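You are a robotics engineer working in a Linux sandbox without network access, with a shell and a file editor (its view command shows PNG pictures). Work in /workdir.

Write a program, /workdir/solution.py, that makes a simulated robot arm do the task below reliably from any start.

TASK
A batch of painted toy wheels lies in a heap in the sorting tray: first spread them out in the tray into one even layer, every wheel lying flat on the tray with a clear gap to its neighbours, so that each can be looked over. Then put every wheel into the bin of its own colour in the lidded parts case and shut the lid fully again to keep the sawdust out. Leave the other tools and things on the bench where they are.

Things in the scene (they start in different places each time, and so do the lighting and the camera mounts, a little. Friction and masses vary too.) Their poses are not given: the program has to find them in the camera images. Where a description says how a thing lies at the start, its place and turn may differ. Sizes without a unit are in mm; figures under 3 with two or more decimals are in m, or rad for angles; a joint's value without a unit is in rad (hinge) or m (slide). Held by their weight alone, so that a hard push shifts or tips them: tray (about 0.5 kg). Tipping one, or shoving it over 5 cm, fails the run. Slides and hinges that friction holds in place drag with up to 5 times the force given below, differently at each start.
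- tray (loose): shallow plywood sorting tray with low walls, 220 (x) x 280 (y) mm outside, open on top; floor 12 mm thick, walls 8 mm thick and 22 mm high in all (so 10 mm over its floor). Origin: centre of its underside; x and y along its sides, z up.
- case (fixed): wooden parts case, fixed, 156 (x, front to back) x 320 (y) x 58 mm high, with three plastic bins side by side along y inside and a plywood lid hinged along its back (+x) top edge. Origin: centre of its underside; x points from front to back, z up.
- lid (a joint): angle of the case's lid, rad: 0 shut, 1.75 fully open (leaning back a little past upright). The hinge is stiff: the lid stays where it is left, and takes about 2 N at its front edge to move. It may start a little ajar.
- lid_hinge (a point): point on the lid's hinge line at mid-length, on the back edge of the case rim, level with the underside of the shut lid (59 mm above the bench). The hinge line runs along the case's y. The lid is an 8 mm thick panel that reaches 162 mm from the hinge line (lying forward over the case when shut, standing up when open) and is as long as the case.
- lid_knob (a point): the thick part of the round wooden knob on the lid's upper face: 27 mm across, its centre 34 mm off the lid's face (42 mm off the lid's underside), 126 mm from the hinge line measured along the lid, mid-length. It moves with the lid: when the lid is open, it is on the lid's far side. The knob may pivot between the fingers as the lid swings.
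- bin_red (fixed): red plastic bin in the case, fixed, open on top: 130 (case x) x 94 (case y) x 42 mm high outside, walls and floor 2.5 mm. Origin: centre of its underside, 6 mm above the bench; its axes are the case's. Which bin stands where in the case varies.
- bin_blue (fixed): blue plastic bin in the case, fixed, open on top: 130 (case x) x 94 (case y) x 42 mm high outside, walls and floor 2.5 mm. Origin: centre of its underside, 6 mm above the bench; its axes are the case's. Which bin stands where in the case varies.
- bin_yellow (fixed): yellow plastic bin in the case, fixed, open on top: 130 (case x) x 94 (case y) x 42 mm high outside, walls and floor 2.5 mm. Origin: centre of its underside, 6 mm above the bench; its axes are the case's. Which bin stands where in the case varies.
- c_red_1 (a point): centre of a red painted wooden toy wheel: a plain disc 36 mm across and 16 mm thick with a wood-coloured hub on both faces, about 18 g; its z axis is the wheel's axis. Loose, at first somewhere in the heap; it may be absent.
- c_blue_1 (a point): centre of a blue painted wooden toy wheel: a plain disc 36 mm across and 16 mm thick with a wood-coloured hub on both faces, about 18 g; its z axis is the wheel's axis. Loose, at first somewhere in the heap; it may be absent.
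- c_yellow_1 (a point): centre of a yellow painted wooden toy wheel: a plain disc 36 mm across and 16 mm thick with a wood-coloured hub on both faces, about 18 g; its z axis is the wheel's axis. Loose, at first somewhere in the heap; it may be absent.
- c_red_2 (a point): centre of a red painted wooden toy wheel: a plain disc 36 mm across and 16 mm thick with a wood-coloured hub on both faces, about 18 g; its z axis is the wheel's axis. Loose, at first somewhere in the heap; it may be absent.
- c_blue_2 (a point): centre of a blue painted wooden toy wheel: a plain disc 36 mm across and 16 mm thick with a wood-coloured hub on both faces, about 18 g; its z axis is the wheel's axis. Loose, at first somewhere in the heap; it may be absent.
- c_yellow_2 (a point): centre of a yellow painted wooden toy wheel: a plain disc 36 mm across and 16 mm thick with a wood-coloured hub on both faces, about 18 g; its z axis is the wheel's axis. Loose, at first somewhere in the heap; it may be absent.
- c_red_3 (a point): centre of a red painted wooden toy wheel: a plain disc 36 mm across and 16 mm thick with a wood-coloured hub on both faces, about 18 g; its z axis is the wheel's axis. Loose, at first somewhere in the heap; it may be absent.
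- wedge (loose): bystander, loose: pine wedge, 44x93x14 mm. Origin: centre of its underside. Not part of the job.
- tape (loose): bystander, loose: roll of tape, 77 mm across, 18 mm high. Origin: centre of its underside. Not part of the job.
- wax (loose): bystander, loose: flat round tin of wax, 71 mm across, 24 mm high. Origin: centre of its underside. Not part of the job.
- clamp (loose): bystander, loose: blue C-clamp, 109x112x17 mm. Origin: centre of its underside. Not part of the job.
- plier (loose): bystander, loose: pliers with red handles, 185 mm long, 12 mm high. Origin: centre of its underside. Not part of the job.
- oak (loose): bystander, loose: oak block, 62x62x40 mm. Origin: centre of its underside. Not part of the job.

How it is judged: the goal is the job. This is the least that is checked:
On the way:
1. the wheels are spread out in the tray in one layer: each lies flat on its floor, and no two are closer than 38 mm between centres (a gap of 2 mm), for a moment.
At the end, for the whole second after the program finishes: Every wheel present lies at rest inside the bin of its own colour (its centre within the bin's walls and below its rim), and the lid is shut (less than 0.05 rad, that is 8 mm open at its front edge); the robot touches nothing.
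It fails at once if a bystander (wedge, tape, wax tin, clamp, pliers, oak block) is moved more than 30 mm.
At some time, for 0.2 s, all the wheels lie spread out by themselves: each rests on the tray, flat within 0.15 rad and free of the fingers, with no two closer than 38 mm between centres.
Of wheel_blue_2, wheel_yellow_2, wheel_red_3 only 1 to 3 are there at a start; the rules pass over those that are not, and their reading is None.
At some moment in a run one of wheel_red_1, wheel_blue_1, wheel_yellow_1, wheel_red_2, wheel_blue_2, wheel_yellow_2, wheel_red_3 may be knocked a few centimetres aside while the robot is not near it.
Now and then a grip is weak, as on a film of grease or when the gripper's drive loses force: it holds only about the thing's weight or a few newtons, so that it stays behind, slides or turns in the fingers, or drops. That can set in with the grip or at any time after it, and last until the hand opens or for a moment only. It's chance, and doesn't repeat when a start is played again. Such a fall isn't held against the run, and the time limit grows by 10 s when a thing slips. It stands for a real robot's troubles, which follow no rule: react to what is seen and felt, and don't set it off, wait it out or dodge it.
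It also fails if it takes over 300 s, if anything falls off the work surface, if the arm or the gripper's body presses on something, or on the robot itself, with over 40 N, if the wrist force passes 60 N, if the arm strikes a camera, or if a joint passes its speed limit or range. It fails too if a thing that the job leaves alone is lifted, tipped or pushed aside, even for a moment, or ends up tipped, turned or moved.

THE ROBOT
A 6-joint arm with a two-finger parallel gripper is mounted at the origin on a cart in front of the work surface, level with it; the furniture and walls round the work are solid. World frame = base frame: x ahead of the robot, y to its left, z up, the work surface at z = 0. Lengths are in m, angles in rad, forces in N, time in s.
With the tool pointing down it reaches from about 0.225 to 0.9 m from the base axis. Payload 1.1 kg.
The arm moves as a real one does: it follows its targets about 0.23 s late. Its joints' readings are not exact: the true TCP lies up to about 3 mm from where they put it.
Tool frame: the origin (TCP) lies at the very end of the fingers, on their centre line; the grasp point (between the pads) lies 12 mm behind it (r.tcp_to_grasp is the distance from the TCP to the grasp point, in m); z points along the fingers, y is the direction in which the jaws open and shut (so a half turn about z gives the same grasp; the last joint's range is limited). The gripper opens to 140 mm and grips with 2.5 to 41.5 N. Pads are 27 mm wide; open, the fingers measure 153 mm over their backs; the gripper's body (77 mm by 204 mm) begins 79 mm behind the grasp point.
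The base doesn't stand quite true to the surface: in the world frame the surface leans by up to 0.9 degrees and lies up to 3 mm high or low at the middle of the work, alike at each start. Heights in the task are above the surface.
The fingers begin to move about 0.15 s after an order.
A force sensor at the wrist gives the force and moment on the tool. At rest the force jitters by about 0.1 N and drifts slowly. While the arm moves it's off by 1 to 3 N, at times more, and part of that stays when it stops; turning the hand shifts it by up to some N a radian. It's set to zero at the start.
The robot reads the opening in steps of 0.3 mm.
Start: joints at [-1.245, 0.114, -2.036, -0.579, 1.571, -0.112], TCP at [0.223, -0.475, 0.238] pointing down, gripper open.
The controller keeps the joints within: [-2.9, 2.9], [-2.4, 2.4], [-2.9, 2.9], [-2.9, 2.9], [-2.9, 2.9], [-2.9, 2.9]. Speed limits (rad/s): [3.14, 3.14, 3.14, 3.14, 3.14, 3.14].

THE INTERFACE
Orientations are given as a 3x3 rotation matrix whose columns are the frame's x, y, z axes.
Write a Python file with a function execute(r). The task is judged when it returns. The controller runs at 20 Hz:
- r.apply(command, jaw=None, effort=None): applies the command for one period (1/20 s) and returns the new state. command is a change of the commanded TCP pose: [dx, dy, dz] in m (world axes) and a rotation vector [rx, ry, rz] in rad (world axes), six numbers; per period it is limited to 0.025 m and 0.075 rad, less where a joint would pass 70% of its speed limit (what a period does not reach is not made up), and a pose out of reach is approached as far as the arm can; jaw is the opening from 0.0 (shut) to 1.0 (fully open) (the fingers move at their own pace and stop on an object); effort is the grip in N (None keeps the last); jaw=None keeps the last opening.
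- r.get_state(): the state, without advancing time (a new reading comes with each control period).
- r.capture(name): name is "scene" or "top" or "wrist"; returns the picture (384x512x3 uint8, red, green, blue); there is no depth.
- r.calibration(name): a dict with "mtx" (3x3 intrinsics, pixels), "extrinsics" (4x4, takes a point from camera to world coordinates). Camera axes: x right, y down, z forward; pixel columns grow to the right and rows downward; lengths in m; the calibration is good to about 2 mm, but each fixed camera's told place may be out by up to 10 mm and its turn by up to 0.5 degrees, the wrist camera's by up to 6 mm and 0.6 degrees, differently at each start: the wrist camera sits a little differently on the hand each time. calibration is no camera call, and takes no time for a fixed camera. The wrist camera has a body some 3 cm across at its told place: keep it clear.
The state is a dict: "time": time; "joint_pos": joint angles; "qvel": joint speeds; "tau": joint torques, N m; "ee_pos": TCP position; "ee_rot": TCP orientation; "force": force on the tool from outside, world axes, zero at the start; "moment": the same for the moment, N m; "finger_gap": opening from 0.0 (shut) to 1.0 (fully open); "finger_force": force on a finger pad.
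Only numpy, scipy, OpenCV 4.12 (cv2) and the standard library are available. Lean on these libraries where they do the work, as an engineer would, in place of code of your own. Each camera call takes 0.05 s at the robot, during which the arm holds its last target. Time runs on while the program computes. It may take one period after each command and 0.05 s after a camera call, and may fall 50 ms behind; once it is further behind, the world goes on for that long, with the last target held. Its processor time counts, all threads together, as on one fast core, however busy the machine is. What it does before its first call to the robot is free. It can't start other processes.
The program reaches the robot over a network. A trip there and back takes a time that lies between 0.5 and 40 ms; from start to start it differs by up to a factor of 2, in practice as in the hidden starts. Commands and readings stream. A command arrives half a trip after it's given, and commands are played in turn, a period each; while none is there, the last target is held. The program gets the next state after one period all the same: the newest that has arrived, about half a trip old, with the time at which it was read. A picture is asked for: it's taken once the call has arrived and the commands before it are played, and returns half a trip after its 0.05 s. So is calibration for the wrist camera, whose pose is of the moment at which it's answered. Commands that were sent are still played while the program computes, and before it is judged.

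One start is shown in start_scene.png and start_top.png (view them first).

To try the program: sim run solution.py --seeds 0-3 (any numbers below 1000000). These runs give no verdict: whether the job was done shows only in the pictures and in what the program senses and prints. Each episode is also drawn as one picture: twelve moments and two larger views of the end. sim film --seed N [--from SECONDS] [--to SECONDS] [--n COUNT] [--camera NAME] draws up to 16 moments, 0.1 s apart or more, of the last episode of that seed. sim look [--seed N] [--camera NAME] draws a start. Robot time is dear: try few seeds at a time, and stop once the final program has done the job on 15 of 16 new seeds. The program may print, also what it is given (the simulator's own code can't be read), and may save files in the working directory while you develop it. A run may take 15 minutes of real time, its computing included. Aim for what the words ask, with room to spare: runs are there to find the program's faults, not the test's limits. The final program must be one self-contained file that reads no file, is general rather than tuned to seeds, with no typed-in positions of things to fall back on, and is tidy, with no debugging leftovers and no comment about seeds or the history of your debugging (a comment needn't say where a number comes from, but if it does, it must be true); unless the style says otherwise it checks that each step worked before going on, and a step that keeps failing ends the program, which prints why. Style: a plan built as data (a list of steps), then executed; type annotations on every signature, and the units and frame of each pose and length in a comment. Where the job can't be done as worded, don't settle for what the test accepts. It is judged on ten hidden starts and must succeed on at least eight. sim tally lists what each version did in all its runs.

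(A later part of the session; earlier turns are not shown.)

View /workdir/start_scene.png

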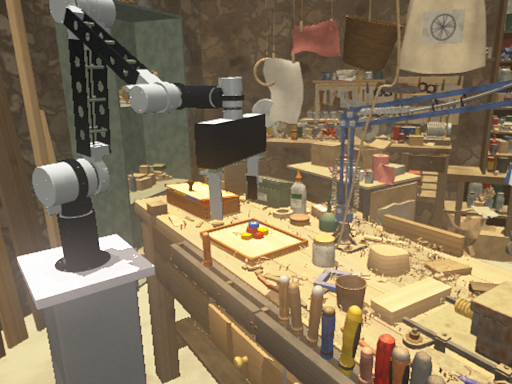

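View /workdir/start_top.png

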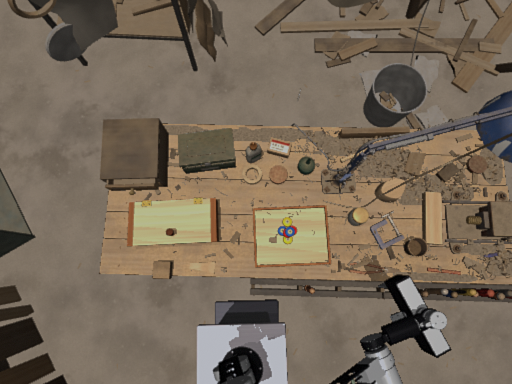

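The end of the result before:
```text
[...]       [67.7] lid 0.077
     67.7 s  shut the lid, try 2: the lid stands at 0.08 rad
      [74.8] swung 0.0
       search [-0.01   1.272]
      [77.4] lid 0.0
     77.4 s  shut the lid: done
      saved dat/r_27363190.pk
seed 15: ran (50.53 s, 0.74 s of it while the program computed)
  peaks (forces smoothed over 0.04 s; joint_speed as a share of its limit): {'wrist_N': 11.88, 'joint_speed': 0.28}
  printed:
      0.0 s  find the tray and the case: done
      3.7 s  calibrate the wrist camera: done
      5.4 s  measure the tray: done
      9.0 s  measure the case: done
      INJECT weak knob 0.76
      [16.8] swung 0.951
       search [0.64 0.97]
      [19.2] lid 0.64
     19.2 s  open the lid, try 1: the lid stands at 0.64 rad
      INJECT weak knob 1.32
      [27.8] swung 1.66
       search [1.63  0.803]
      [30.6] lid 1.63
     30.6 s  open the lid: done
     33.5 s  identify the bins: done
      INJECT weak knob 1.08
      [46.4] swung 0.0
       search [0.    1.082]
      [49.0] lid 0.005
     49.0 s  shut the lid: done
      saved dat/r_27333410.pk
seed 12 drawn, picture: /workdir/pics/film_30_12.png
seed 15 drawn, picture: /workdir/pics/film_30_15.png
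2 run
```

```bash
cd /workdir; sed -n 1,82p solution.py; echo ......; sed -n '/^# -* arm/,/^def crowding/p' solution.py; awk 'length>100{print FILENAME":"FNR": "length}' solution.py
```

```bash
cd /workdir; sed -n '/^def crowding/,/# ---- handling the lid/p' solution.py
```

```bash
cd /workdir; sed -n '/# ---- handling the lid/,$p' solution.py
```

```text
"""Spread a heap of toy wheels in their tray, sort them into the parts case and shut its lid.

Lengths are in m, angles in rad, forces in N, image positions in px. Frames:
  world  the robot's base frame
  tool   origin at the TCP, z along the fingers, y across the jaws
  tray   origin at the centre of the tray's underside
  case   origin at the middle of the hinge line, x from front to back, y along the hinge, z up
  lid    the case frame turned about its y axis by the lid's angle
A "frame" is a 4x4 matrix that takes points of that frame to the world frame. A hand "pose" is
[x, y, z, lean_x, lean_y, yaw] in the world frame: the TCP's position, the hand's tilt away from
straight down as a rotation vector, and the heading of the tool's x axis before that tilt.
"""
from __future__ import annotations

from collections import Counter
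from dataclasses import dataclass, field
from functools import cached_property
from itertools import product
from typing import Any, Callable, Iterable

import cv2
import numpy as np
from scipy.optimize import least_squares
from scipy.spatial.distance import cdist
from scipy.spatial.transform import Rotation

Array = np.ndarray

PERIOD = 0.05                                   # s, one control period
COLOURS = ("red", "blue", "yellow")
FEWEST_WHEELS = 5
SURE_PAINT = (0.22, 0.18, 0.70)                 # log ratios that tell each paint from anything else
FAINT_PAINT = (0.15, -0.15, 0.60)               # ... and from a wheel's hub, even under glare

# Wheel (m).
WHEEL_RADIUS, WHEEL_HALF, HUB_RADIUS = 0.018, 0.008, 0.0083
SPACING = 0.054                                 # least distance between centres when spread out

# Tray (m, tray frame).
TRAY_HALF = np.array([0.110, 0.140])
TRAY_WALL, TRAY_FLOOR, TRAY_RIM = 0.008, 0.012, 0.022
SPREAD_HALF = np.array([0.072, 0.102])          # half axes of the ellipse that wheels are set down in

# Case (m, case frame) and lid (m, lid frame).
CASE_DEPTH, CASE_HALF, HINGE_HEIGHT = 0.156, 0.160, 0.059
BIN_X, BIN_YS = -0.078, (-0.100, 0.0, 0.100)    # bin centres
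BIN_HALF = np.array([0.0625, 0.0445])           # inside
BIN_FLOOR, BIN_RIM = -0.0505, -0.011
BIN_SPOTS = (-0.038, -0.028, -0.016, 0.0, 0.012, 0.024, 0.038), (0.008, -0.008)  # x, y from a bin's centre
LID_REACH, LID_THICK = 0.162, 0.008
STRIP_INNER = 0.141                             # |y| where the lid's reddish end strips begin
KNOB, KNOB_RADIUS = np.array([-0.126, 0.0, 0.042]), 0.0135
KNOB_PIVOT = np.array([-0.126, 0.0, 0.048])     # where the knob's head turns between the pads
KNOB_RINGS = np.array([[0.0503, 0.003], [0.048, 0.013], [0.045, 0.0135], [0.038, 0.0126],
                       [0.0335, 0.010]])        # the profile of its head: z and radius
LID_OPEN, LID_WIDE_ENOUGH = 1.66, 1.55          # rad: where it is led to, and what is accepted
LID_WORKABLE = 1.15                             # rad: accepted if something behind it is in the way
HINGE_DRAG = 14.0                               # N at the knob, at most
LID_SHUT = 0.025                                # rad: accepted as shut
LID_SEATING = 0.08                              # rad: how far past shut the hand feels for the rim

# Hand (m, tool frame).
JAW_SPAN = 0.140
FINGER_HALF, FINGER_THICK = 0.0135, 0.007
PAD_HALF, PAD_LENGTH = 0.0131, 0.0574           # the black pad as the wrist camera sees it
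PAD_FACE, PAD_BACK = 0.0010, 0.0023             # its faces, outward from the jaw opening
BODY_HALF, BODY_START = np.array([0.0385, 0.102]), 0.091
CAMERA_RADIUS = 0.020
BASELINE = 0.08                                 # between the two views of a stereo pair
TREAD_GAP, FACE_GAP, RELEASE_GAP, KNOB_GAP = 0.047, 0.032, 0.044, 0.055     # jaw openings
KNOB_DEPTH = 0.016                              # how far the fingertips reach past the knob's pivot
WHEEL_GRIP, KNOB_GRIP = 14.0, 28.0              # N
RUB_FORCE = 4.0                                 # N, pressing on a wheel to drag it
TOUCH_FORCE, JAM_FORCE = 5.0, 30.0              # N, change in wrist force that stops a move

LOW_CARRY, CASE_CARRY = 0.065, 0.095           # m, TCP over the bench: over the tray, over the case
TRAVEL_SPEED, CARRY_SPEED, CREEP_SPEED = 0.4, 0.27, 0.025   # m/s
TURN_SPEED = 1.3                                # rad/s
UP = np.array([0.0, 0.0, 1.0])


class StepFailed(Exception):
......
# --------------------------------------------------------------------------------------- arm

class Arm:
    """Straight, smooth hand moves on top of the robot's interface."""

    def __init__(self, robot: Any) -> None:
        self.robot = robot
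        self.state = robot.get_state()
        self.sent = self.measured       # tool frame that the commands so far add up to
        self.pose = np.r_[self.sent[:3, 3], 0, 0, heading(self.sent)]
        self.jaw, self.grip = JAW_SPAN, WHEEL_GRIP      # ordered opening (m) and force (N)
        self.last_held_at = self.state["ee_pos"]        # TCP (m, world frame)
        self.free_force = self.state["force"]           # wrist reading out of contact (N, world frame)
        told = robot.calibration("wrist")
        self.intrinsics = told["mtx"]
        self.mount = np.linalg.inv(self.measured) @ told["extrinsics"]  # camera in the tool frame

    @property
    def measured(self) -> Array:
        """The tool frame as the joints read it."""
        return make_frame(self.state["ee_pos"], self.state["ee_rot"])

    @property
    def gap(self) -> float:
        """Jaw opening (m)."""
        return self.state["finger_gap"] * JAW_SPAN

    @property
    def holds_something(self) -> bool:
        """Whether the jaws are told to shut, yet stay apart by nearly a wheel's thickness."""
        return self.jaw == 0 and self.gap > 1.5 * WHEEL_HALF

    def tick(self, pose: Array) -> None:
        """Command a hand pose for one period."""
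        goal = tool_frame(pose)
        turn = Rotation.from_matrix(goal[:3, :3] @ self.sent[:3, :3].T).as_rotvec()
        command = np.r_[goal[:3, 3] - self.sent[:3, 3], turn]
        self.state = self.robot.apply(command, self.jaw / JAW_SPAN, self.grip)
        self.sent, self.pose = goal, pose
        if self.holds_something:
            self.last_held_at = self.state["ee_pos"]

    def wait(self, seconds: float) -> None:
        for _ in range(round(seconds / PERIOD)):
            self.tick(self.pose)

    def settle(self, limit: float = np.inf) -> bool:
        """Wait until the arm has caught up with its target. If the wrist force comes to differ
        by a limit (N) from that of the free hand, draw back and return False."""
        for count in range(22):
            if np.linalg.norm(self.state["force"] - self.free_force) > limit:
                self.tick(backed_off(self.pose, 0.02))
                self.wait(0.4)
                return False
            if count >= 6 and np.abs(self.state["qvel"]).max() < 0.008:
                break
            self.tick(self.pose)
        return True

    def trim(self) -> None:
        """Settle, then make up for the difference between the measured and the commanded pose,
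        which includes whatever the controller cut from too fast a command."""
        if not self.settle(2 * TOUCH_FORCE):
            raise StepFailed("the hand ran into something")
        goal, self.sent = self.pose, self.measured
        if np.linalg.norm(self.sent[:3, 3] - goal[:3]) > 0.004:
            self.pose = np.r_[self.sent[:3, 3], goal[3:]]
            self.move(goal, 0.1)
            self.settle()

    def follow(self, poses: Iterable[Array], limit: float) -> bool:
        """Command hand poses in turn. If the wrist force changes by a limit (N), recoil, come to
        rest where the hand was just before and return False."""
        rest, trail = self.state["force"], [self.state["ee_pos"]] * 2
        for pose in poses:
            self.tick(pose)
            if np.linalg.norm(self.state["force"] - rest) > limit:
                recoil = 0.008 * unit(trail[-2] - pose[:3])
                for goal in (trail[-2] + recoil, trail[-2]):
                    while np.linalg.norm(way := goal - self.pose[:3]) > 1e-6:
                        self.tick(self.pose + np.r_[way * min(1, 0.02 / np.linalg.norm(way)), 0, 0, 0])
                    self.wait(0.1)
                self.settle()
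                return False
            trail.append(self.state["ee_pos"])
        return True

    def move(self, goal: Array, speed: float = TRAVEL_SPEED) -> None:
        """Move through free space to a hand pose, at a top speed (m/s)."""
        change = goal - self.pose
        length, lean, turn = np.linalg.norm(change[:3]), np.linalg.norm(change[3:5]), abs(change[5])
        seconds = max(1.5 * (length / speed + lean / TURN_SPEED), 1.5 * (lean + turn) / TURN_SPEED,
                      2 * np.sqrt(length))
        time = np.linspace(0, 1, int(seconds / PERIOD) + 2)[1:, None]
        if not self.follow(self.pose + (3 - 2 * time) * time ** 2 * change, JAM_FORCE):
            raise StepFailed("the hand ran into something")

    def creep(self, goal: Array) -> bool:
        """Move slowly to a hand pose; False if a touch stopped the hand on the way."""
        count = int(np.linalg.norm((goal - self.pose)[:3]) / (CREEP_SPEED * PERIOD)) + 2
        return self.follow([*np.linspace(self.pose, goal, count)[1:], *[goal] * 5], TOUCH_FORCE)

    def rub(self, shift: Array) -> None:
        """Press lightly on what lies just under the fingertips while moving them by a level
        shift (m, world frame)."""
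        rest, steps = self.state["force"], 0
        for _ in range(80):
            force = self.state["force"] - rest
            if steps == 40 or np.linalg.norm(force) > 20:
                break
            if steps or force[2] > 2:
                steps += 1
                change = shift / 40 + 3e-5 * (force[2] - RUB_FORCE) * UP
            else:
                change = -0.00025 * UP
            self.tick(self.pose + np.r_[change, 0, 0, 0])
        self.wait(0.2)

    def rise(self, height: float) -> None:
        """Draw the hand back along its fingers until the TCP is at a height (m, world frame)."""
        if height > self.pose[2]:
            self.move(raised(self.pose, height))

    def set_jaw(self, gap: float, grip: float = WHEEL_GRIP) -> None:
        """Order an opening (m) with a force (N) and wait until the fingers stand still."""
        self.jaw, self.grip = gap, grip
        self.wait(0.3)
        for _ in range(24):
            before = self.gap
            self.wait(0.1)
            if abs(self.gap - before) < 0.0005:
                break

    def look(self) -> View:
        self.trim()
        self.free_force = self.state["force"]
        corners = grid((-FINGER_HALF, FINGER_HALF), self.gap / 2 + np.array([0, FINGER_THICK]),
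                       (-BODY_START, 0))
        fingers = [to_world(self.measured, corners * [1, side, 1]) for side in (-1, 1)]
        return View(self.robot.capture("wrist"), self.intrinsics, self.measured @ self.mount, fingers)

    def clearance(self, pose: Array, gap: float, obstacles: Array) -> tuple[float, float]:
        """Distances (m) from obstacle points (m, world frame) to the fingers at an opening (m),
        and to the body and camera. Each part counts as reaching back along the tool for ever,
        which covers an approach along the fingers."""
        x, y, z = to_local(tool_frame(pose), obstacles).T
        camera = self.mount[:3, 3]
        across = abs(abs(y) - (gap + FINGER_THICK) / 2) - FINGER_THICK / 2
        fingers = np.maximum(np.maximum(abs(x) - FINGER_HALF, across), z)
        body = np.maximum(np.maximum(abs(x) - BODY_HALF[0], abs(y) - BODY_HALF[1]), z + BODY_START)
        bracket = np.hypot(x - np.clip(x, 0, camera[0]), y - camera[1])
        lens = np.maximum(bracket, z - camera[2]) - CAMERA_RADIUS
        return float(fingers.min()), float(min(body.min(), lens.min()))


# --------------------------------------------------------------------------------------- job

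def crowding_cost(fingers: float, body: float) -> float:
solution.py:42: 102
solution.py:49: 107
solution.py:342: 101
solution.py:541: 102
solution.py:566: 103
solution.py:634: 103
solution.py:693: 102
solution.py:733: 101
solution.py:861: 102
solution.py:867: 102
solution.py:875: 101
solution.py:897: 102
solution.py:944: 101
solution.py:1022: 103
solution.py:1046: 102
solution.py:1050: 104
solution.py:1072: 103
solution.py:1073: 103
solution.py:1074: 108
solution.py:1076: 102
solution.py:1175: 104
```

```text
def crowding_cost(fingers: float, body: float) -> float:
    """Cost of a hand pose for its clearances (m); over 10 if the hand would hit something."""
    return (600 * max(0, 0.005 - fingers) + 10 * (fingers < 0.0008)
            + 400 * max(0, 0.015 - body) + 50 * (body < 0.004))


@dataclass
class Grasp:
    wheel: Wheel
    pose: Array         # hand pose
    gap: float          # m, jaw opening for the approach
    cost: float         # under 1 is easy, over 10 leaves the hand no room


@dataclass
class Job:
    """What is known of the scene, and the steps of the task. A step raises StepFailed if its
    check does not hold, and may then be tried again."""
    arm: Arm
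    tray: Array = field(default_factory=lambda: np.eye(4))      # tray frame
    case: Array = field(default_factory=lambda: np.eye(4))      # case frame
    lid_angle: float = 0.0                                      # rad
    lid_known: bool = True                                      # False from a swing to the next look
    lid_blocked: bool = False                                   # its last swing met a stop
    bins: dict[str, float] = field(default_factory=dict)        # y of each bin (m, case frame)
    batch: Counter = field(default_factory=Counter)             # wheels of each colour
    delivered: Counter = field(default_factory=Counter)         # of those, let go in their bins
    binned: list[Wheel] = field(default_factory=list)           # where they lie in the bins
    trouble_spot: Array | None = None           # where a wheel was last lost (m, world frame)
    wheels: list[Wheel] = field(default_factory=list)           # as seen at the last survey
    stains: Array = field(default_factory=lambda: np.zeros((0, 3)))  # other paint (m, world frame)
    held: Wheel | None = None                                   # the gripped wheel, tool frame
    misses: list[Array] = field(default_factory=list)           # hand poses of failed grasps

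    # ---- the scene

    @property
    def lid(self) -> Array:
        """Lid frame."""
        return lid_frame(self.case, self.lid_angle)

    @property
    def bench(self) -> float:
        """Height of the bench under the tray (m, world frame)."""
        return float(self.tray[2, 3])

    def in_tray(self, points: Array) -> Array:
        """Which points (m, world frame) lie within the tray's walls, seen from above."""
        return np.all(abs(to_local(self.tray, points)[..., :2]) < TRAY_HALF - TRAY_WALL, axis=-1)

    def in_case(self, point: Array) -> bool:
        """Whether a point (m, world frame) lies within the case's outline, seen from above."""
        x, y, _ = to_local(self.case, point)
        return bool(-CASE_DEPTH < x < 0 and abs(y) < CASE_HALF)

    def in_own_bin(self, wheel: Wheel) -> bool:
        x, y, z = to_local(self.case, wheel.centre)
        inside = np.all(np.abs([x - BIN_X, y - self.bins[wheel.colour]]) < BIN_HALF)
        return bool(inside and z < BIN_RIM - 0.003 and z + wheel.half_height < 0)

    def is_credible(self, wheel: Wheel, doubt: float) -> bool:
        """Whether to believe a fitted wheel. One that moved between two views may seem sunk in
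        the tray or the bench; paint in a bin of another colour can only be a wheel."""
        ground = TRAY_FLOOR if self.in_tray(wheel.centre) else 0.0
        bottom = to_local(self.tray, wheel.centre)[2] - wheel.half_height
        foreign = self.bins and self.in_case(wheel.centre) and not self.in_own_bin(wheel)
        return bool(bottom > ground - 0.005 and doubt < (2.2 if foreign else 1.0))

    def lies_flat(self, wheel: Wheel) -> bool:
        height = to_local(self.tray, wheel.centre)[2] - TRAY_FLOOR - WHEEL_HALF
        return bool(self.in_tray(wheel.centre) and abs(height) < 0.0035 and wheel.tilt < 0.15)

    def furniture(self) -> Array:
        """Points on the tray's walls, the case, the bins and the lid (m, world frame)."""
        insets = np.array([0, 0.004, 0.008])        # closer than a finger is thick
        walls = [rectangle((0, 0, TRAY_RIM), TRAY_HALF - inset) for inset in insets]
        outside = np.array([CASE_DEPTH / 2, CASE_HALF])
        case = [rectangle((BIN_X, 0, 0), outside - inset) for inset in insets]
        case += [rectangle((BIN_X, 0, z), outside) for z in (-0.025, -0.05)]
        for y in self.bins.values():
            case += [rectangle((BIN_X, y, BIN_RIM), BIN_HALF + inset) for inset in insets[:2]]
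            case += [rectangle((BIN_X, y, BIN_FLOOR + z), BIN_HALF) for z in (0.005, 0.02)]
        lid = [rectangle((-LID_REACH / 2, 0, LID_THICK), (LID_REACH / 2, CASE_HALF)),
               grid(np.linspace(-LID_REACH, 0, 14), np.linspace(-CASE_HALF, CASE_HALF, 27), [0]),
               KNOB + KNOB_RADIUS * grid((-1, 1), (-1, 1), (-1, 1))]
        return np.vstack([to_world(frame, np.vstack(parts)) for frame, parts in
                          ((self.tray, walls), (self.case, case), (self.lid, lid))])

    def obstacles(self, wheels: list[Wheel], near: Array) -> Array:
        """Points of the furniture and of wheels that the hand could touch when working at a
        point (m, world frame)."""
        points = np.vstack([self.furniture(), self.stains, *[w.rims() for w in wheels]])
        reach = np.where(points[:, 2] > near[2] + 0.035, 0.2, 0.07)
        keep = np.linalg.norm((points - near)[:, :2], axis=1) < reach
        return np.vstack([points[keep], near - UP])

    def painted_fixtures(self) -> dict[str, Array]:
        """For each colour, the corners (m, world frame) of where its bin may show."""
        if not self.bins:
            box = to_world(self.case, grid((-CASE_DEPTH, 0), (-CASE_HALF, CASE_HALF), (-0.03, 0)))
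            lid = to_world(self.lid, grid((-LID_REACH, 0), (-CASE_HALF, CASE_HALF), [LID_THICK]))
            return dict.fromkeys(COLOURS, np.vstack([box, lid]))
        corners = grid((-1, 1), (-1, 1), (0, 1)) * [*BIN_HALF + 0.0025, BIN_FLOOR - BIN_RIM]
        return {colour: to_world(self.case, corners + [BIN_X, y, BIN_RIM])
                for colour, y in self.bins.items()}

    # ---- getting about

    def travel(self, goal: Array, gap: float) -> None:
        """Go to a hand pose by the lowest route that clears the case and its lid, and set the
        jaws to an opening (m) on the way."""
        arm, points = self.arm, self.furniture()
        start, width = arm.pose, max(arm.gap, gap)
        side = np.sign(to_local(self.case, self.tray[:3, 3])[1])
        gate = to_world(self.case, [-0.12, side * (CASE_HALF + 0.03), 0])

        def is_clear(route: list[Array]) -> bool:
            return all(min(arm.clearance(pose, width, points)) > 0.012
                       for a, b in zip(route, route[1:]) for pose in np.linspace(a, b, 14)[1:-1])

        for height, detour in product(self.bench + np.array([LOW_CARRY, CASE_CARRY, 0.16, 0.26]),
                                      (False, True)):
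            route = [raised(start, height), raised(goal, height)]
            if detour:
                route.insert(1, np.r_[gate[:2], height, 0, 0, heading(self.case)])
            if is_clear(route):
                break
        arm.move(route[0])
        arm.jaw = gap
        for pose in route[1:] + [goal]:
            if not np.allclose(pose, arm.pose):
                arm.move(pose, CARRY_SPEED if self.held else TRAVEL_SPEED)

    def look_pair(self, point: Array, height: float, yaw: float) -> list[View]:
        """Two wrist views from either side of a point, with the TCP at a height (m, world frame)
        and the hand at a heading (rad, world frame)."""
        offset = BASELINE / 2 * np.array([-np.sin(yaw), np.cos(yaw)])
        poses = [np.r_[point[:2] + side * offset, height, 0, 0, yaw] for side in (-1, 1)]
        views = []
        for pose in sorted(poses, key=lambda p: np.linalg.norm((p - self.arm.pose)[:2])):
            self.travel(pose, JAW_SPAN)
            views.append(self.arm.look())
        return views

    def look_at_tray(self) -> list[View]:
        return self.look_pair(to_world(self.tray, [-0.038, -0.01, 0]), self.bench + 0.21,
                              heading(self.tray))

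    def look_into_case(self, y: float = 0.0) -> list[View]:
        """Views into the open case, from over a place along it (m, case frame)."""
        x = min(-0.115, -LID_REACH * np.cos(self.lid_angle) - 0.1)     # the camera looks past the lid
        return self.look_pair(to_world(self.case, [x, y - 0.012, 0]), self.bench + 0.19,
                              heading(self.case))

    def look_at_lid(self) -> list[View]:
        x = to_local(self.case, to_world(self.lid, KNOB))[0]
        return self.look_pair(to_world(self.case, [np.interp(x, [-0.12, 0.06], [-0.1, 0]), -0.01, 0]),
                              self.bench + (0.23 if self.lid_angle < 0.4 else 0.27),
                              heading(self.case))

    def fit_tray(self, views: list[View]) -> None:
        """Fit the tray's frame to its walls in some views."""
        edges, tray = tray_edges(), self.tray
        change, share = fit_edges(views, "reddish",
                                  lambda c, _: to_world(tray @ upright_frame(c), edges), np.zeros(6),
                                  np.array([0.02, 0.02, 0.004, 0.01, 0.01, 0.05]), 28)
        if share < 0.4:
            raise StepFailed("the tray's walls were not seen")
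        self.tray = tray @ upright_frame(change)

    def survey(self, views: list[View]) -> None:
        """Update the wheels, and the unexplained paint in the tray, from a pair of views."""
        self.wheels, patches = find_wheels(views, self.painted_fixtures(), self.is_credible)
        level = self.bench + TRAY_FLOOR + 1.5 * WHEEL_HALF
        stains = [p.view.at_height(p.pixels[::7], level) for p in patches]
        self.stains = np.vstack([np.zeros((0, 3))]
                                + [s for s in stains if self.in_tray(s.mean(axis=0))])

    def survey_around(self, point: Array) -> None:
        """Survey from over a point (m, world frame), from as low as the lid allows."""
        if self.bins and self.in_case(point):
            self.survey(self.look_into_case(to_local(self.case, point)[1]))
            return
        x, y, low, points = point[0] - 0.02, point[1] - 0.012, self.bench + 0.16, self.furniture()
        room = min(min(self.arm.clearance(np.array([x, y + side, low, 0, 0, 0]), JAW_SPAN, points))
                   for side in (-BASELINE / 2, 0, BASELINE / 2))
        self.survey(self.look_pair(np.array([x, y]), low if room > 0.015 else self.bench + 0.25, 0.0))

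    def search(self, wanted: Callable[[Wheel], bool]) -> Wheel | None:
        """Look into each open bin, then around the tray and the case, for a stray wheel."""
        tray, front = self.tray[:3, 3], to_world(self.case, [-CASE_DEPTH - 0.03, 0, 0])
        stations = [*(to_world(self.case, [BIN_X, y, 0]) for y in self.bins.values()),
                    (tray + front) / 2, *(tray + [[0, -0.13, 0], [0.12, 0.1, 0]]), front,
                    to_world(self.case, [BIN_X, np.sign(front[1] - tray[1]) * 0.22, 0])]
        for station in stations:
            self.survey_around(station)
            if strays := [wheel for wheel in self.wheels if wanted(wheel)]:
                return strays[0]
        return None

    # ---- handling wheels

    def away_from_lid(self, angles: Iterable[float]) -> list[Array]:
        """Hand leans (rad, world frame) that tip the hand's body toward the case's front."""
        return [-angle * self.case[:2, 1] for angle in angles]

    def plan_grasp(self, wheel: Wheel) -> Grasp:
        """The best way to grip a wheel: across its tread or, if it stands on edge and need not
        be laid flat, across its faces."""
        points = self.obstacles([w for w in self.wheels if w is not wheel], wheel.centre)
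        in_tray = self.in_tray(wheel.centre)
        leans = self.away_from_lid([0] if in_tray else [0, 0.15, 0.3, 0.45])
        if wheel.tilt < 0.2:
            square = heading(self.tray if in_tray else self.case)
            jaws = [(square + step * np.pi / 22, TREAD_GAP) for step in range(-12, 13)]
        else:
            facing = np.arctan2(wheel.axis[1], wheel.axis[0])
            jaws = [(facing + half * np.pi + twist, TREAD_GAP)
                    for half, twist in product((-1, 0, 1), (-0.12, 0, 0.12))]
            if wheel.tilt > 1.3 and self.bins:
                jaws += [(facing + half * np.pi, FACE_GAP) for half in (-1.5, -0.5, 0.5, 1.5)]
            leans.insert(0, unit(np.cross(UP, wheel.axis))[:2] * np.clip(wheel.tilt - 0.5, 0, 0.4))
        tried = [miss for miss in self.misses if np.linalg.norm(miss[:3] - wheel.centre) < 0.012]
        grasps = []
        for (yaw, gap), (rank, lean), shift, lift in product(
                jaws, enumerate(leans), (0, -0.004, 0.004), (-0.004, 0.0035)):
            pose = np.r_[wheel.centre, lean, yaw]
            along, across = tool_frame(pose)[:3, :2].T
            if abs(yaw) > 2.0 or abs(across[2]) > 0.16:     # both fingers must reach the wheel
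                continue
            lowest = fingertip_dip(pose, gap) + 0.0025 - wheel.half_height
            pose[:3] += shift * along + max(lift, lowest) * UP
            misses = sum(2 + 2 * (abs(np.sin(yaw - miss[5])) < 0.3) for miss in tried)
            cost = (0.2 * abs(yaw) + 0.5 * rank + 100 * abs(shift) + (gap == FACE_GAP) + 1.5 * misses
                    + (lift > 0) * (5 if wheel.tilt < 1 else 1)
                    + crowding_cost(*self.arm.clearance(pose, gap, points)))
            grasps.append(Grasp(wheel, pose, gap, cost))
        return min(grasps, key=lambda grasp: grasp.cost)

    def approach(self, pose: Array, gap: float, top: float) -> bool:
        """Come in along the fingers to a hand pose at an opening (m), creeping from over the
        height (m, world frame) at which they could first touch. False if they did touch."""
        if self.in_case(pose[:3]):
            top = max(top, self.case[2, 3])
        hover = raised(pose, top + 0.004 + fingertip_dip(pose, gap))
        self.travel(raised(backed_off(hover, 0.02), self.bench + LOW_CARRY), gap)
        self.arm.move(hover)
        self.arm.trim()
        return self.arm.creep(pose)

    def pick(self, grasp: Grasp) -> None:
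        """Grip a wheel and lift it."""
        arm, wheel, pose = self.arm, grasp.wheel, grasp.pose
        above = max(pose[2] + 0.03, self.bench + LOW_CARRY)
        self.approach(pose, grasp.gap, wheel.centre[2] + wheel.half_height)
        if arm.pose[2] < pose[2] + 0.005:
            arm.set_jaw(0.0)
        hand, gripped = arm.measured, arm.holds_something
        arm.rise(above)
        if not gripped:
            self.misses.append(pose)
            raise StepFailed(f"the fingers did not get round a {wheel.colour} wheel")
        if not arm.holds_something:
            raise StepFailed(f"a {wheel.colour} wheel stayed behind")
        self.wheels = [w for w in self.wheels if w is not wheel]
        centre = to_local(hand, wheel.centre) * [1, 0, 1]       # the jaws centre the wheel
        self.held = Wheel(wheel.colour, centre, wheel.axis @ hand[:3, :3])

    def plan_release(self, held: Wheel, spot: Array, others: list[Wheel], yaws: Iterable[float],
                     leans: Iterable[Array]) -> tuple[float, Array]:
        """The best hand pose, with its cost, for setting the held wheel (tool frame) down on a
        spot (m, world frame) so that it comes to lie flat."""
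        points, options = self.obstacles(others, spot), []
        for yaw, lean in product(yaws, leans):
            turn = tool_frame(np.r_[0, 0, 0, lean, yaw])[:3, :3]
            wheel = Wheel(held.colour, spot, turn @ held.axis)
            centre = spot + (wheel.half_height + 0.001) * UP
            pose = np.r_[centre - turn @ held.centre, lean, yaw]
            fingers, body = self.arm.clearance(pose, RELEASE_GAP, points)
            cost = (0.2 * abs(yaw - self.arm.pose[5]) + 0.1 * abs(yaw) + np.linalg.norm(lean)
                    + 8 * max(0, wheel.tilt - 0.6) + crowding_cost(fingers, body))
            options.append((cost, pose))
        return min(options, key=lambda option: option[0])

    def set_down(self, pose: Array, colour: str, above: float) -> None:
        """Carry the held wheel to a hand pose, by way of a height (m, world frame) over it, let
        go and come up again."""
        arm = self.arm
        if arm.holds_something:
            self.travel(raised(pose, above), 0.0)
            arm.trim()
        if arm.holds_something:
            arm.move(backed_off(pose, 0.028), 0.15)
            arm.creep(pose)
        self.held, arrived = None, arm.holds_something
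        if arrived:
            arm.set_jaw(RELEASE_GAP)
        arm.rise(above)
        if not arrived:
            self.trouble_spot = arm.last_held_at
            raise StepFailed(f"a {colour} wheel slipped from the fingers")

    def drag(self, wheel: Wheel) -> None:
        """Make room: put the shut fingers on top of a wheel and draw it toward the middle of
        its bin or the tray. One that stands on edge is drawn along its axis, and so topples."""
        arm = self.arm
        middles = np.vstack([self.tray[:3, 3],
                             *[to_world(self.case, [BIN_X, y, 0]) for y in self.bins.values()]])
        way = unit((middles[cdist([wheel.centre], middles).argmin()] - wheel.centre) * [1, 1, 0])
        if wheel.tilt > 1.0:
            way = unit(wheel.axis * [1, 1, 0]) * (1 if wheel.axis @ way > 0 else -1)
        top, points = wheel.centre + (wheel.half_height - 0.012) * UP, self.obstacles([], wheel.centre)
        poses = [np.r_[top + shift * way, lean, heading(self.case) + yaw] for shift, lean, yaw in
                 product((0, 0.003, 0.006, 0.009), self.away_from_lid((0, 0.15, 0.3, 0.45)),
                         (0, -1.57, 1.57))]
        pose = min(poses, key=lambda p: crowding_cost(*arm.clearance(p, 0.0, points)))
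        if not self.approach(pose, 0.0, pose[2] + 0.035):
            arm.rub(0.028 * way)
        arm.rise(self.bench + CASE_CARRY)

    def pick_easiest(self, wheels: list[Wheel]) -> None:
        """Pick up the easiest of the uppermost wheels."""
        tops = [w.centre[2] + w.half_height for w in wheels]
        grasps = [self.plan_grasp(w) for w, top in zip(wheels, tops) if top > max(tops) - 0.005]
        grasp = min(grasps, key=lambda grasp: grasp.cost)
        self.trouble_spot = grasp.wheel.centre
        if grasp.cost > 10:
            self.drag(grasp.wheel)
            raise StepFailed(f"there was no room to grip a {grasp.wheel.colour} wheel")
        self.pick(grasp)
        self.trouble_spot = None

    def lay_in_tray(self, held: Wheel) -> None:
        """Set the held wheel (tool frame) down on an open part of the tray's floor."""
        spots = grid(np.arange(-9, 10) * 0.008, np.arange(-12, 13) * 0.008, [TRAY_FLOOR])
        spots = to_world(self.tray, spots[np.linalg.norm(spots[:, :2] / SPREAD_HALF, axis=1) <= 1.05])
        room = np.full(len(spots), 0.085)
        for points, size in (([w.centre for w in self.wheels], 0), (self.stains, WHEEL_RADIUS)):
            if len(points):
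                room = np.minimum(room, cdist(spots[:, :2], np.array(points)[:, :2]).min(axis=1) + size)
        merit = room + 0.05 * np.linalg.norm(spots - self.tray[:3, 3], axis=1)
        level = unit(np.cross(tool_frame(self.arm.pose)[:3, :3] @ held.axis, UP))
        yaw = self.arm.pose[5]
        if abs(held.axis[2]) > 0.85:
            yaws, leans = [yaw, *np.linspace(-1.57, 1.57, 9)], [np.zeros(2)]
        else:
            yaws, leans = [yaw], [lean * level[:2] for lean in (0, 0.15, 0.3, 0.45)]
        options = []
        for index in np.argsort(-merit)[:12]:
            cost, pose = self.plan_release(held, spots[index], self.wheels, yaws, leans)
            options.append((cost - 200 * merit[index], pose))
        pose = min(options, key=lambda option: option[0])[1]
        self.set_down(pose, held.colour, max(pose[2] + 0.03, self.bench + LOW_CARRY))

    def lay_in_bin(self, held: Wheel) -> None:
        """Set the held wheel (tool frame) down in its bin, from front to back, and on top of
        another only if the lid leaves no other place in reach."""
        leans = self.away_from_lid(np.arange(0, 0.55, 0.1))
        options = []
        for offset in grid(*BIN_SPOTS, [0]):
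            spot = to_world(self.case, offset + [BIN_X, self.bins[held.colour], BIN_FLOOR])
            gaps = [(np.linalg.norm((w.centre - spot)[:2]) - 2 * WHEEL_RADIUS, w) for w in self.binned]
            pile = max([0] + [w.centre[2] + w.half_height - spot[2] for gap, w in gaps if gap < 0.001])
            cost, pose = self.plan_release(held, spot + pile * UP, self.binned, [heading(self.case)], leans)
            tight = sum(max(0, 0.004 - max(gap, 0)) for gap, _ in gaps)
            options.append((cost + 30 * offset[0] + 300 * pile + 200 * tight, pose, spot + pile * UP))
        _, pose, spot = min(options, key=lambda option: option[0])
        self.set_down(pose, held.colour, self.bench + CASE_CARRY)
        axis = tool_frame(pose)[:3, :3] @ held.axis
        placed = Wheel(held.colour, spot, UP if abs(axis[2]) > 0.5 else axis)
        placed.centre = spot + placed.half_height * UP
        self.binned.append(placed)
        self.delivered[held.colour] += 1

    def clear_up_stains(self) -> None:
        """Look at each unexplained patch of paint in the tray from right above, add the wheels
        found there to the survey, and stir what still cannot be made out."""
        wheels, stains = self.wheels, self.stains
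        while len(stains):
            patch = cdist(stains[:1], stains)[0] < 2.5 * WHEEL_RADIUS
            point = stains[patch].mean(axis=0)
            self.survey_around(point)
            wheels = self.wheels + [w for w in wheels if all(
                np.linalg.norm(w.centre - new.centre) > 0.012 for new in self.wheels)]
            left = self.stains[cdist([point], self.stains)[0] < 1.5 * WHEEL_RADIUS]
            if len(left) > 15:
                if all(self.lies_flat(w) for w in wheels if self.in_tray(w.centre)):
                    self.drag(Wheel("unknown", left.mean(axis=0) - 0.5 * WHEEL_HALF * UP, UP))
                    raise StepFailed("some paint in the tray could not be made out as a wheel")
                break
            stains = stains[~patch]
        self.wheels, self.stains = wheels, stains

    def survey_tray(self) -> None:
        """Survey the tray. Unexplained paint is expected under a heap; without one it gets a
        second look, since a wheel may have been moving, and then a close one."""
        for _ in range(2):
            views = self.look_at_tray()
            self.fit_tray(views)
            self.survey(views)
            inside = [w for w in self.wheels if self.in_tray(w.centre)]
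            if not len(self.stains) or not all(map(self.lies_flat, inside)):
                return
        self.clear_up_stains()

    def crowded(self) -> list[Wheel]:
        """The wheels that do not yet lie flat on the tray's floor, clear of the others."""
        return [w for w in self.wheels if not self.lies_flat(w) or any(
            np.linalg.norm(w.centre - other.centre) < SPACING
            for other in self.wheels if other is not w)]

    # ---- handling the lid
```

```text
    # ---- handling the lid

    def fit_case(self, views: list[View], angles: Iterable[float], reach: int) -> None:
        """Fit the case's place and the angle of its nearly shut lid, from some first guesses at
        that angle (rad) and with a search range (px). The case stands in the tray's plane."""
        strips, (x, y, _) = strip_edges(), to_local(self.tray, self.case[:3, 3])
        guess = np.array([x, y, HINGE_HEIGHT, heading(self.case) - heading(self.tray)])

        def case(params: Array) -> Array:
            return self.tray @ make_frame(params[:3], rotation([0, 0, params[3]]))

        def model(params: Array, view: View) -> Array:
            lid = lid_frame(case(params), params[4])
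            return np.vstack([to_world(lid, strips), knob_edges(lid, view)])

        spread = np.array([0.02, 0.02, 0.004, 0.05, 0.2])
        fits = [fit_edges(views, "reddish", model, np.r_[guess, a], spread, reach) for a in angles]
        params, share = max(fits, key=lambda fit: fit[1])
        self.case, self.lid_angle = case(params), float(params[4])
        if share < 0.45:
            raise StepFailed("the lid's end strips and knob were not seen")

    def measure_lid(self) -> None:
        """Find the lid's angle; nearly shut, it is refined by a fit to the whole lid."""
        views = self.look_at_lid()
        angle, contrast = search_lid_angle(views, self.case)
        if contrast < 0.3:
            self.lid_angle = LID_OPEN / 2       # the next look is from where any angle shows
            raise StepFailed("the lid's knob was not seen")
        self.lid_angle = angle
        if angle < 0.15:
            self.fit_case(views, [angle], 10)
        self.lid_known = True

    def knob_pose(self, angle: float) -> Array:
        """Hand pose that holds the knob at a lid angle (rad)."""
        pivot = to_world(lid_frame(self.case, angle), KNOB_PIVOT)
        return np.r_[pivot - KNOB_DEPTH * UP, 0, 0, heading(self.case)]

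    def swing_lid(self, goal: float) -> None:
        """Take the knob, lead it along its arc toward a lid angle (rad) and let go. The swing
        ends early if the knob slips away or the lid meets a stop; a shutting one goes on slowly
        until the lid is felt to rest on the rim."""
        arm, start, hinge = self.arm, self.lid_angle, self.case[:3, 1]
        pose = self.knob_pose(start)
        self.lid_known = self.lid_blocked = False
        if self.approach(pose, KNOB_GAP, pose[2] + KNOB_DEPTH + 0.01):
            rest, give, drags = arm.state["force"], np.zeros(6), []     # N, m (world frame), N
            arm.set_jaw(0.0, KNOB_GRIP)
            time = np.linspace(0, 1, int((1.0 + 2.6 * abs(goal - start)) / PERIOD))
            ending = np.linspace(0, -LID_SEATING, 36) if goal == 0 else [goal] * 6
            for angle in [*start + (3 - 2 * time) * time ** 2 * (goal - start), *ending]:
                force = arm.state["force"] - rest
                onward = unit(np.cross(hinge, arm.state["ee_pos"] + KNOB_DEPTH * UP - self.case[:3, 3]))
                drags.append(-np.sign(goal - start) * force @ onward)
                friction = np.median(drags) if len(drags) > 40 else HINGE_DRAG
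                self.lid_blocked = drags[-1] > friction + 9
                if self.lid_blocked or not arm.holds_something or np.linalg.norm(force) > JAM_FORCE:
                    break
                # The hand gives way to forces across the arc, so that it does not fight the hinge.
                across = np.column_stack([hinge, np.cross(hinge, onward)])
                strain = force @ across
                give[:3] += 3.5e-5 * across @ (strain - np.clip(strain, -2.5, 2.5))
                arm.tick(self.knob_pose(angle) + give)
                self.lid_angle = max(angle, 0.0)
            arm.pose = np.r_[arm.state["ee_pos"], arm.pose[3:]]
            arm.set_jaw(KNOB_GAP)
        arm.rise(arm.pose[2] + 0.05)

    # ---- the steps

    def find_tray_and_case(self) -> None:
        told = self.arm.robot.calibration("top")
        view = View(self.arm.robot.capture("top"), told["mtx"], told["extrinsics"])
        tray, tray_score = match_outline(view, TRAY_RIM, tray_wall_distance)
        case, case_score = match_outline(view, HINGE_HEIGHT + 0.015, lid_marks_distance)
        if min(tray_score, case_score) < 0.25:
            raise StepFailed("the top camera does not show both the tray and the case")
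        tray[2], case[2] = 0.0, HINGE_HEIGHT
        self.tray, self.case = upright_frame(tray), upright_frame(case)

    def calibrate_wrist_camera(self) -> None:
        """Correct the camera's place on the hand by where it sees the finger pads."""
        arm, told = self.arm, self.arm.mount
        views = [View(v.rgb, v.intrinsics, told) for v in self.look_at_tray()]
        pads = pad_edges(arm.gap)

        def mount(change: Array) -> Array:
            return make_frame(told[:3, 3] + change[:3], rotation(change[3:]) @ told[:3, :3])

        change, share = fit_edges(
            views, "dark", lambda c, _: to_world(told, to_local(mount(c), pads)),
            np.zeros(6), np.array([0.003] * 3 + [0.005] * 3), 18)
        if share < 0.5:
            raise StepFailed("the finger pads were not seen")
        arm.mount = mount(change)

    def measure_tray(self) -> None:
        self.fit_tray(self.look_at_tray())

    def measure_case(self) -> None:
        self.fit_case(self.look_at_lid(), (0.0, 0.15, 0.3), 32)

    def spread_wheels(self) -> None:
        for _ in range(12):
            if self.held:
                self.lay_in_tray(self.held)
            self.survey_tray()
            self.batch |= Counter(w.colour for w in self.wheels)
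            if crowded := self.crowded():
                self.pick_easiest(crowded)
                continue
            laid = self.wheels
            if len(laid) < max(self.batch.total(), FEWEST_WHEELS):
                if stray := self.search(lambda w: not self.in_tray(w.centre)):
                    self.pick_easiest([stray])
                    self.wheels = laid
                    continue
                if len(laid) < FEWEST_WHEELS:
                    raise StepFailed("a wheel is missing")
                print("note: the tray holds fewer wheels than were counted, but none lies near it")
            self.batch = Counter(w.colour for w in laid)
            return
        raise StepFailed("the wheels are still not spread out")

    def lead_lid(self, goal: float, is_there: Callable[[float], bool]) -> None:
        """Swing the lid to an angle (rad) and check the angle at which it is then seen."""
        if not self.lid_known:
            self.measure_lid()
        if not is_there(self.lid_angle):
            self.swing_lid(goal)
            self.measure_lid()
        if not is_there(self.lid_angle):
            raise StepFailed(f"the lid stands at {self.lid_angle:.2f} rad")

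    def open_lid(self) -> None:
        self.lead_lid(LID_OPEN, lambda angle: angle > (LID_WORKABLE if self.lid_blocked
                                                       else LID_WIDE_ENOUGH))

    def identify_bins(self) -> None:
        views, bins = self.look_into_case(), {}
        paints = [view.paint(SURE_PAINT) for view in views]
        patch = grid(np.linspace(-0.035, 0.015, 6), np.linspace(-0.015, 0.015, 5), [BIN_FLOOR])
        for y in BIN_YS:
            points = to_world(self.case, patch + [BIN_X, y, 0])[None]
            cover, colour = max(
                (np.nanmean([sample(p[c], v.project(points)) for p, v in zip(paints, views)]), c)
                for c in COLOURS)
            if cover > 0.3:
                bins[colour] = y
        if len(bins) < len(COLOURS):
            raise StepFailed("the three bins' colours were not seen")
        self.bins = bins

    def loose_around(self, point: Array) -> list[Wheel]:
        """Survey around a point (m, world frame), note the wheels in their bins and return the
        others that are out of the tray."""
        self.survey_around(point)
        seen = [w for w in self.wheels if self.in_own_bin(w)]
        self.binned = seen + [old for old in self.binned if all(
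            np.linalg.norm(old.centre - w.centre) > 0.02 for w in seen)]
        return [w for w in self.wheels if not self.in_own_bin(w) and not self.in_tray(w.centre)]

    def loose_at_tray(self) -> list[Wheel]:
        """Look at the tray and return the wheels in and about it."""
        self.survey_tray()
        return [w for w in self.wheels if not self.in_case(w.centre)]

    def sort_wheels(self) -> None:
        middle = to_world(self.case, [BIN_X, 0, 0])
        spot = self.trouble_spot
        if spot is not None and not self.held and not self.in_tray(spot):
            if loose := self.loose_around(spot):
                self.pick_easiest(loose)
        for _ in range(12):
            if self.held:
                self.lay_in_bin(self.held)
            if loose := self.loose_at_tray() or self.loose_around(middle):
                self.pick_easiest(loose)
                continue
            seen = Counter(w.colour for w in self.wheels if self.in_own_bin(w))
            if self.batch - (seen | self.delivered):
                if stray := self.search(lambda w: not self.in_own_bin(w)):
                    self.pick_easiest([stray])
                    continue
                print("note: a dropped wheel was not seen again; it may stand on edge in its bin")
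            return
        raise StepFailed("some wheels are still not in their bins")

    def shut_lid(self) -> None:
        self.lead_lid(0.0, lambda angle: angle < LID_SHUT)


@dataclass(frozen=True)
class Step:
    name: str
    action: Callable[[Job], None]
    tries: int


PLAN = [
    Step("find the tray and the case", Job.find_tray_and_case, 2),
    Step("calibrate the wrist camera", Job.calibrate_wrist_camera, 2),
    Step("measure the tray", Job.measure_tray, 2),
    Step("measure the case", Job.measure_case, 3),
    Step("spread the wheels", Job.spread_wheels, 12),
    Step("open the lid", Job.open_lid, 5),
    Step("identify the bins", Job.identify_bins, 2),
    Step("sort the wheels", Job.sort_wheels, 12),
    Step("shut the lid", Job.shut_lid, 5),
]


def execute(r: Any) -> None:
    job = Job(Arm(r))
    for step in PLAN:
        for attempt in range(1, step.tries + 1):
            try:
                step.action(job)
            except StepFailed as failure:
                print(f"{job.arm.state['time']:5.1f} s  {step.name}, try {attempt}: {failure}")
            else:
                print(f"{job.arm.state['time']:5.1f} s  {step.name}: done")
                break
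        else:
            print(f"stopped: could not {step.name}")
            return
```

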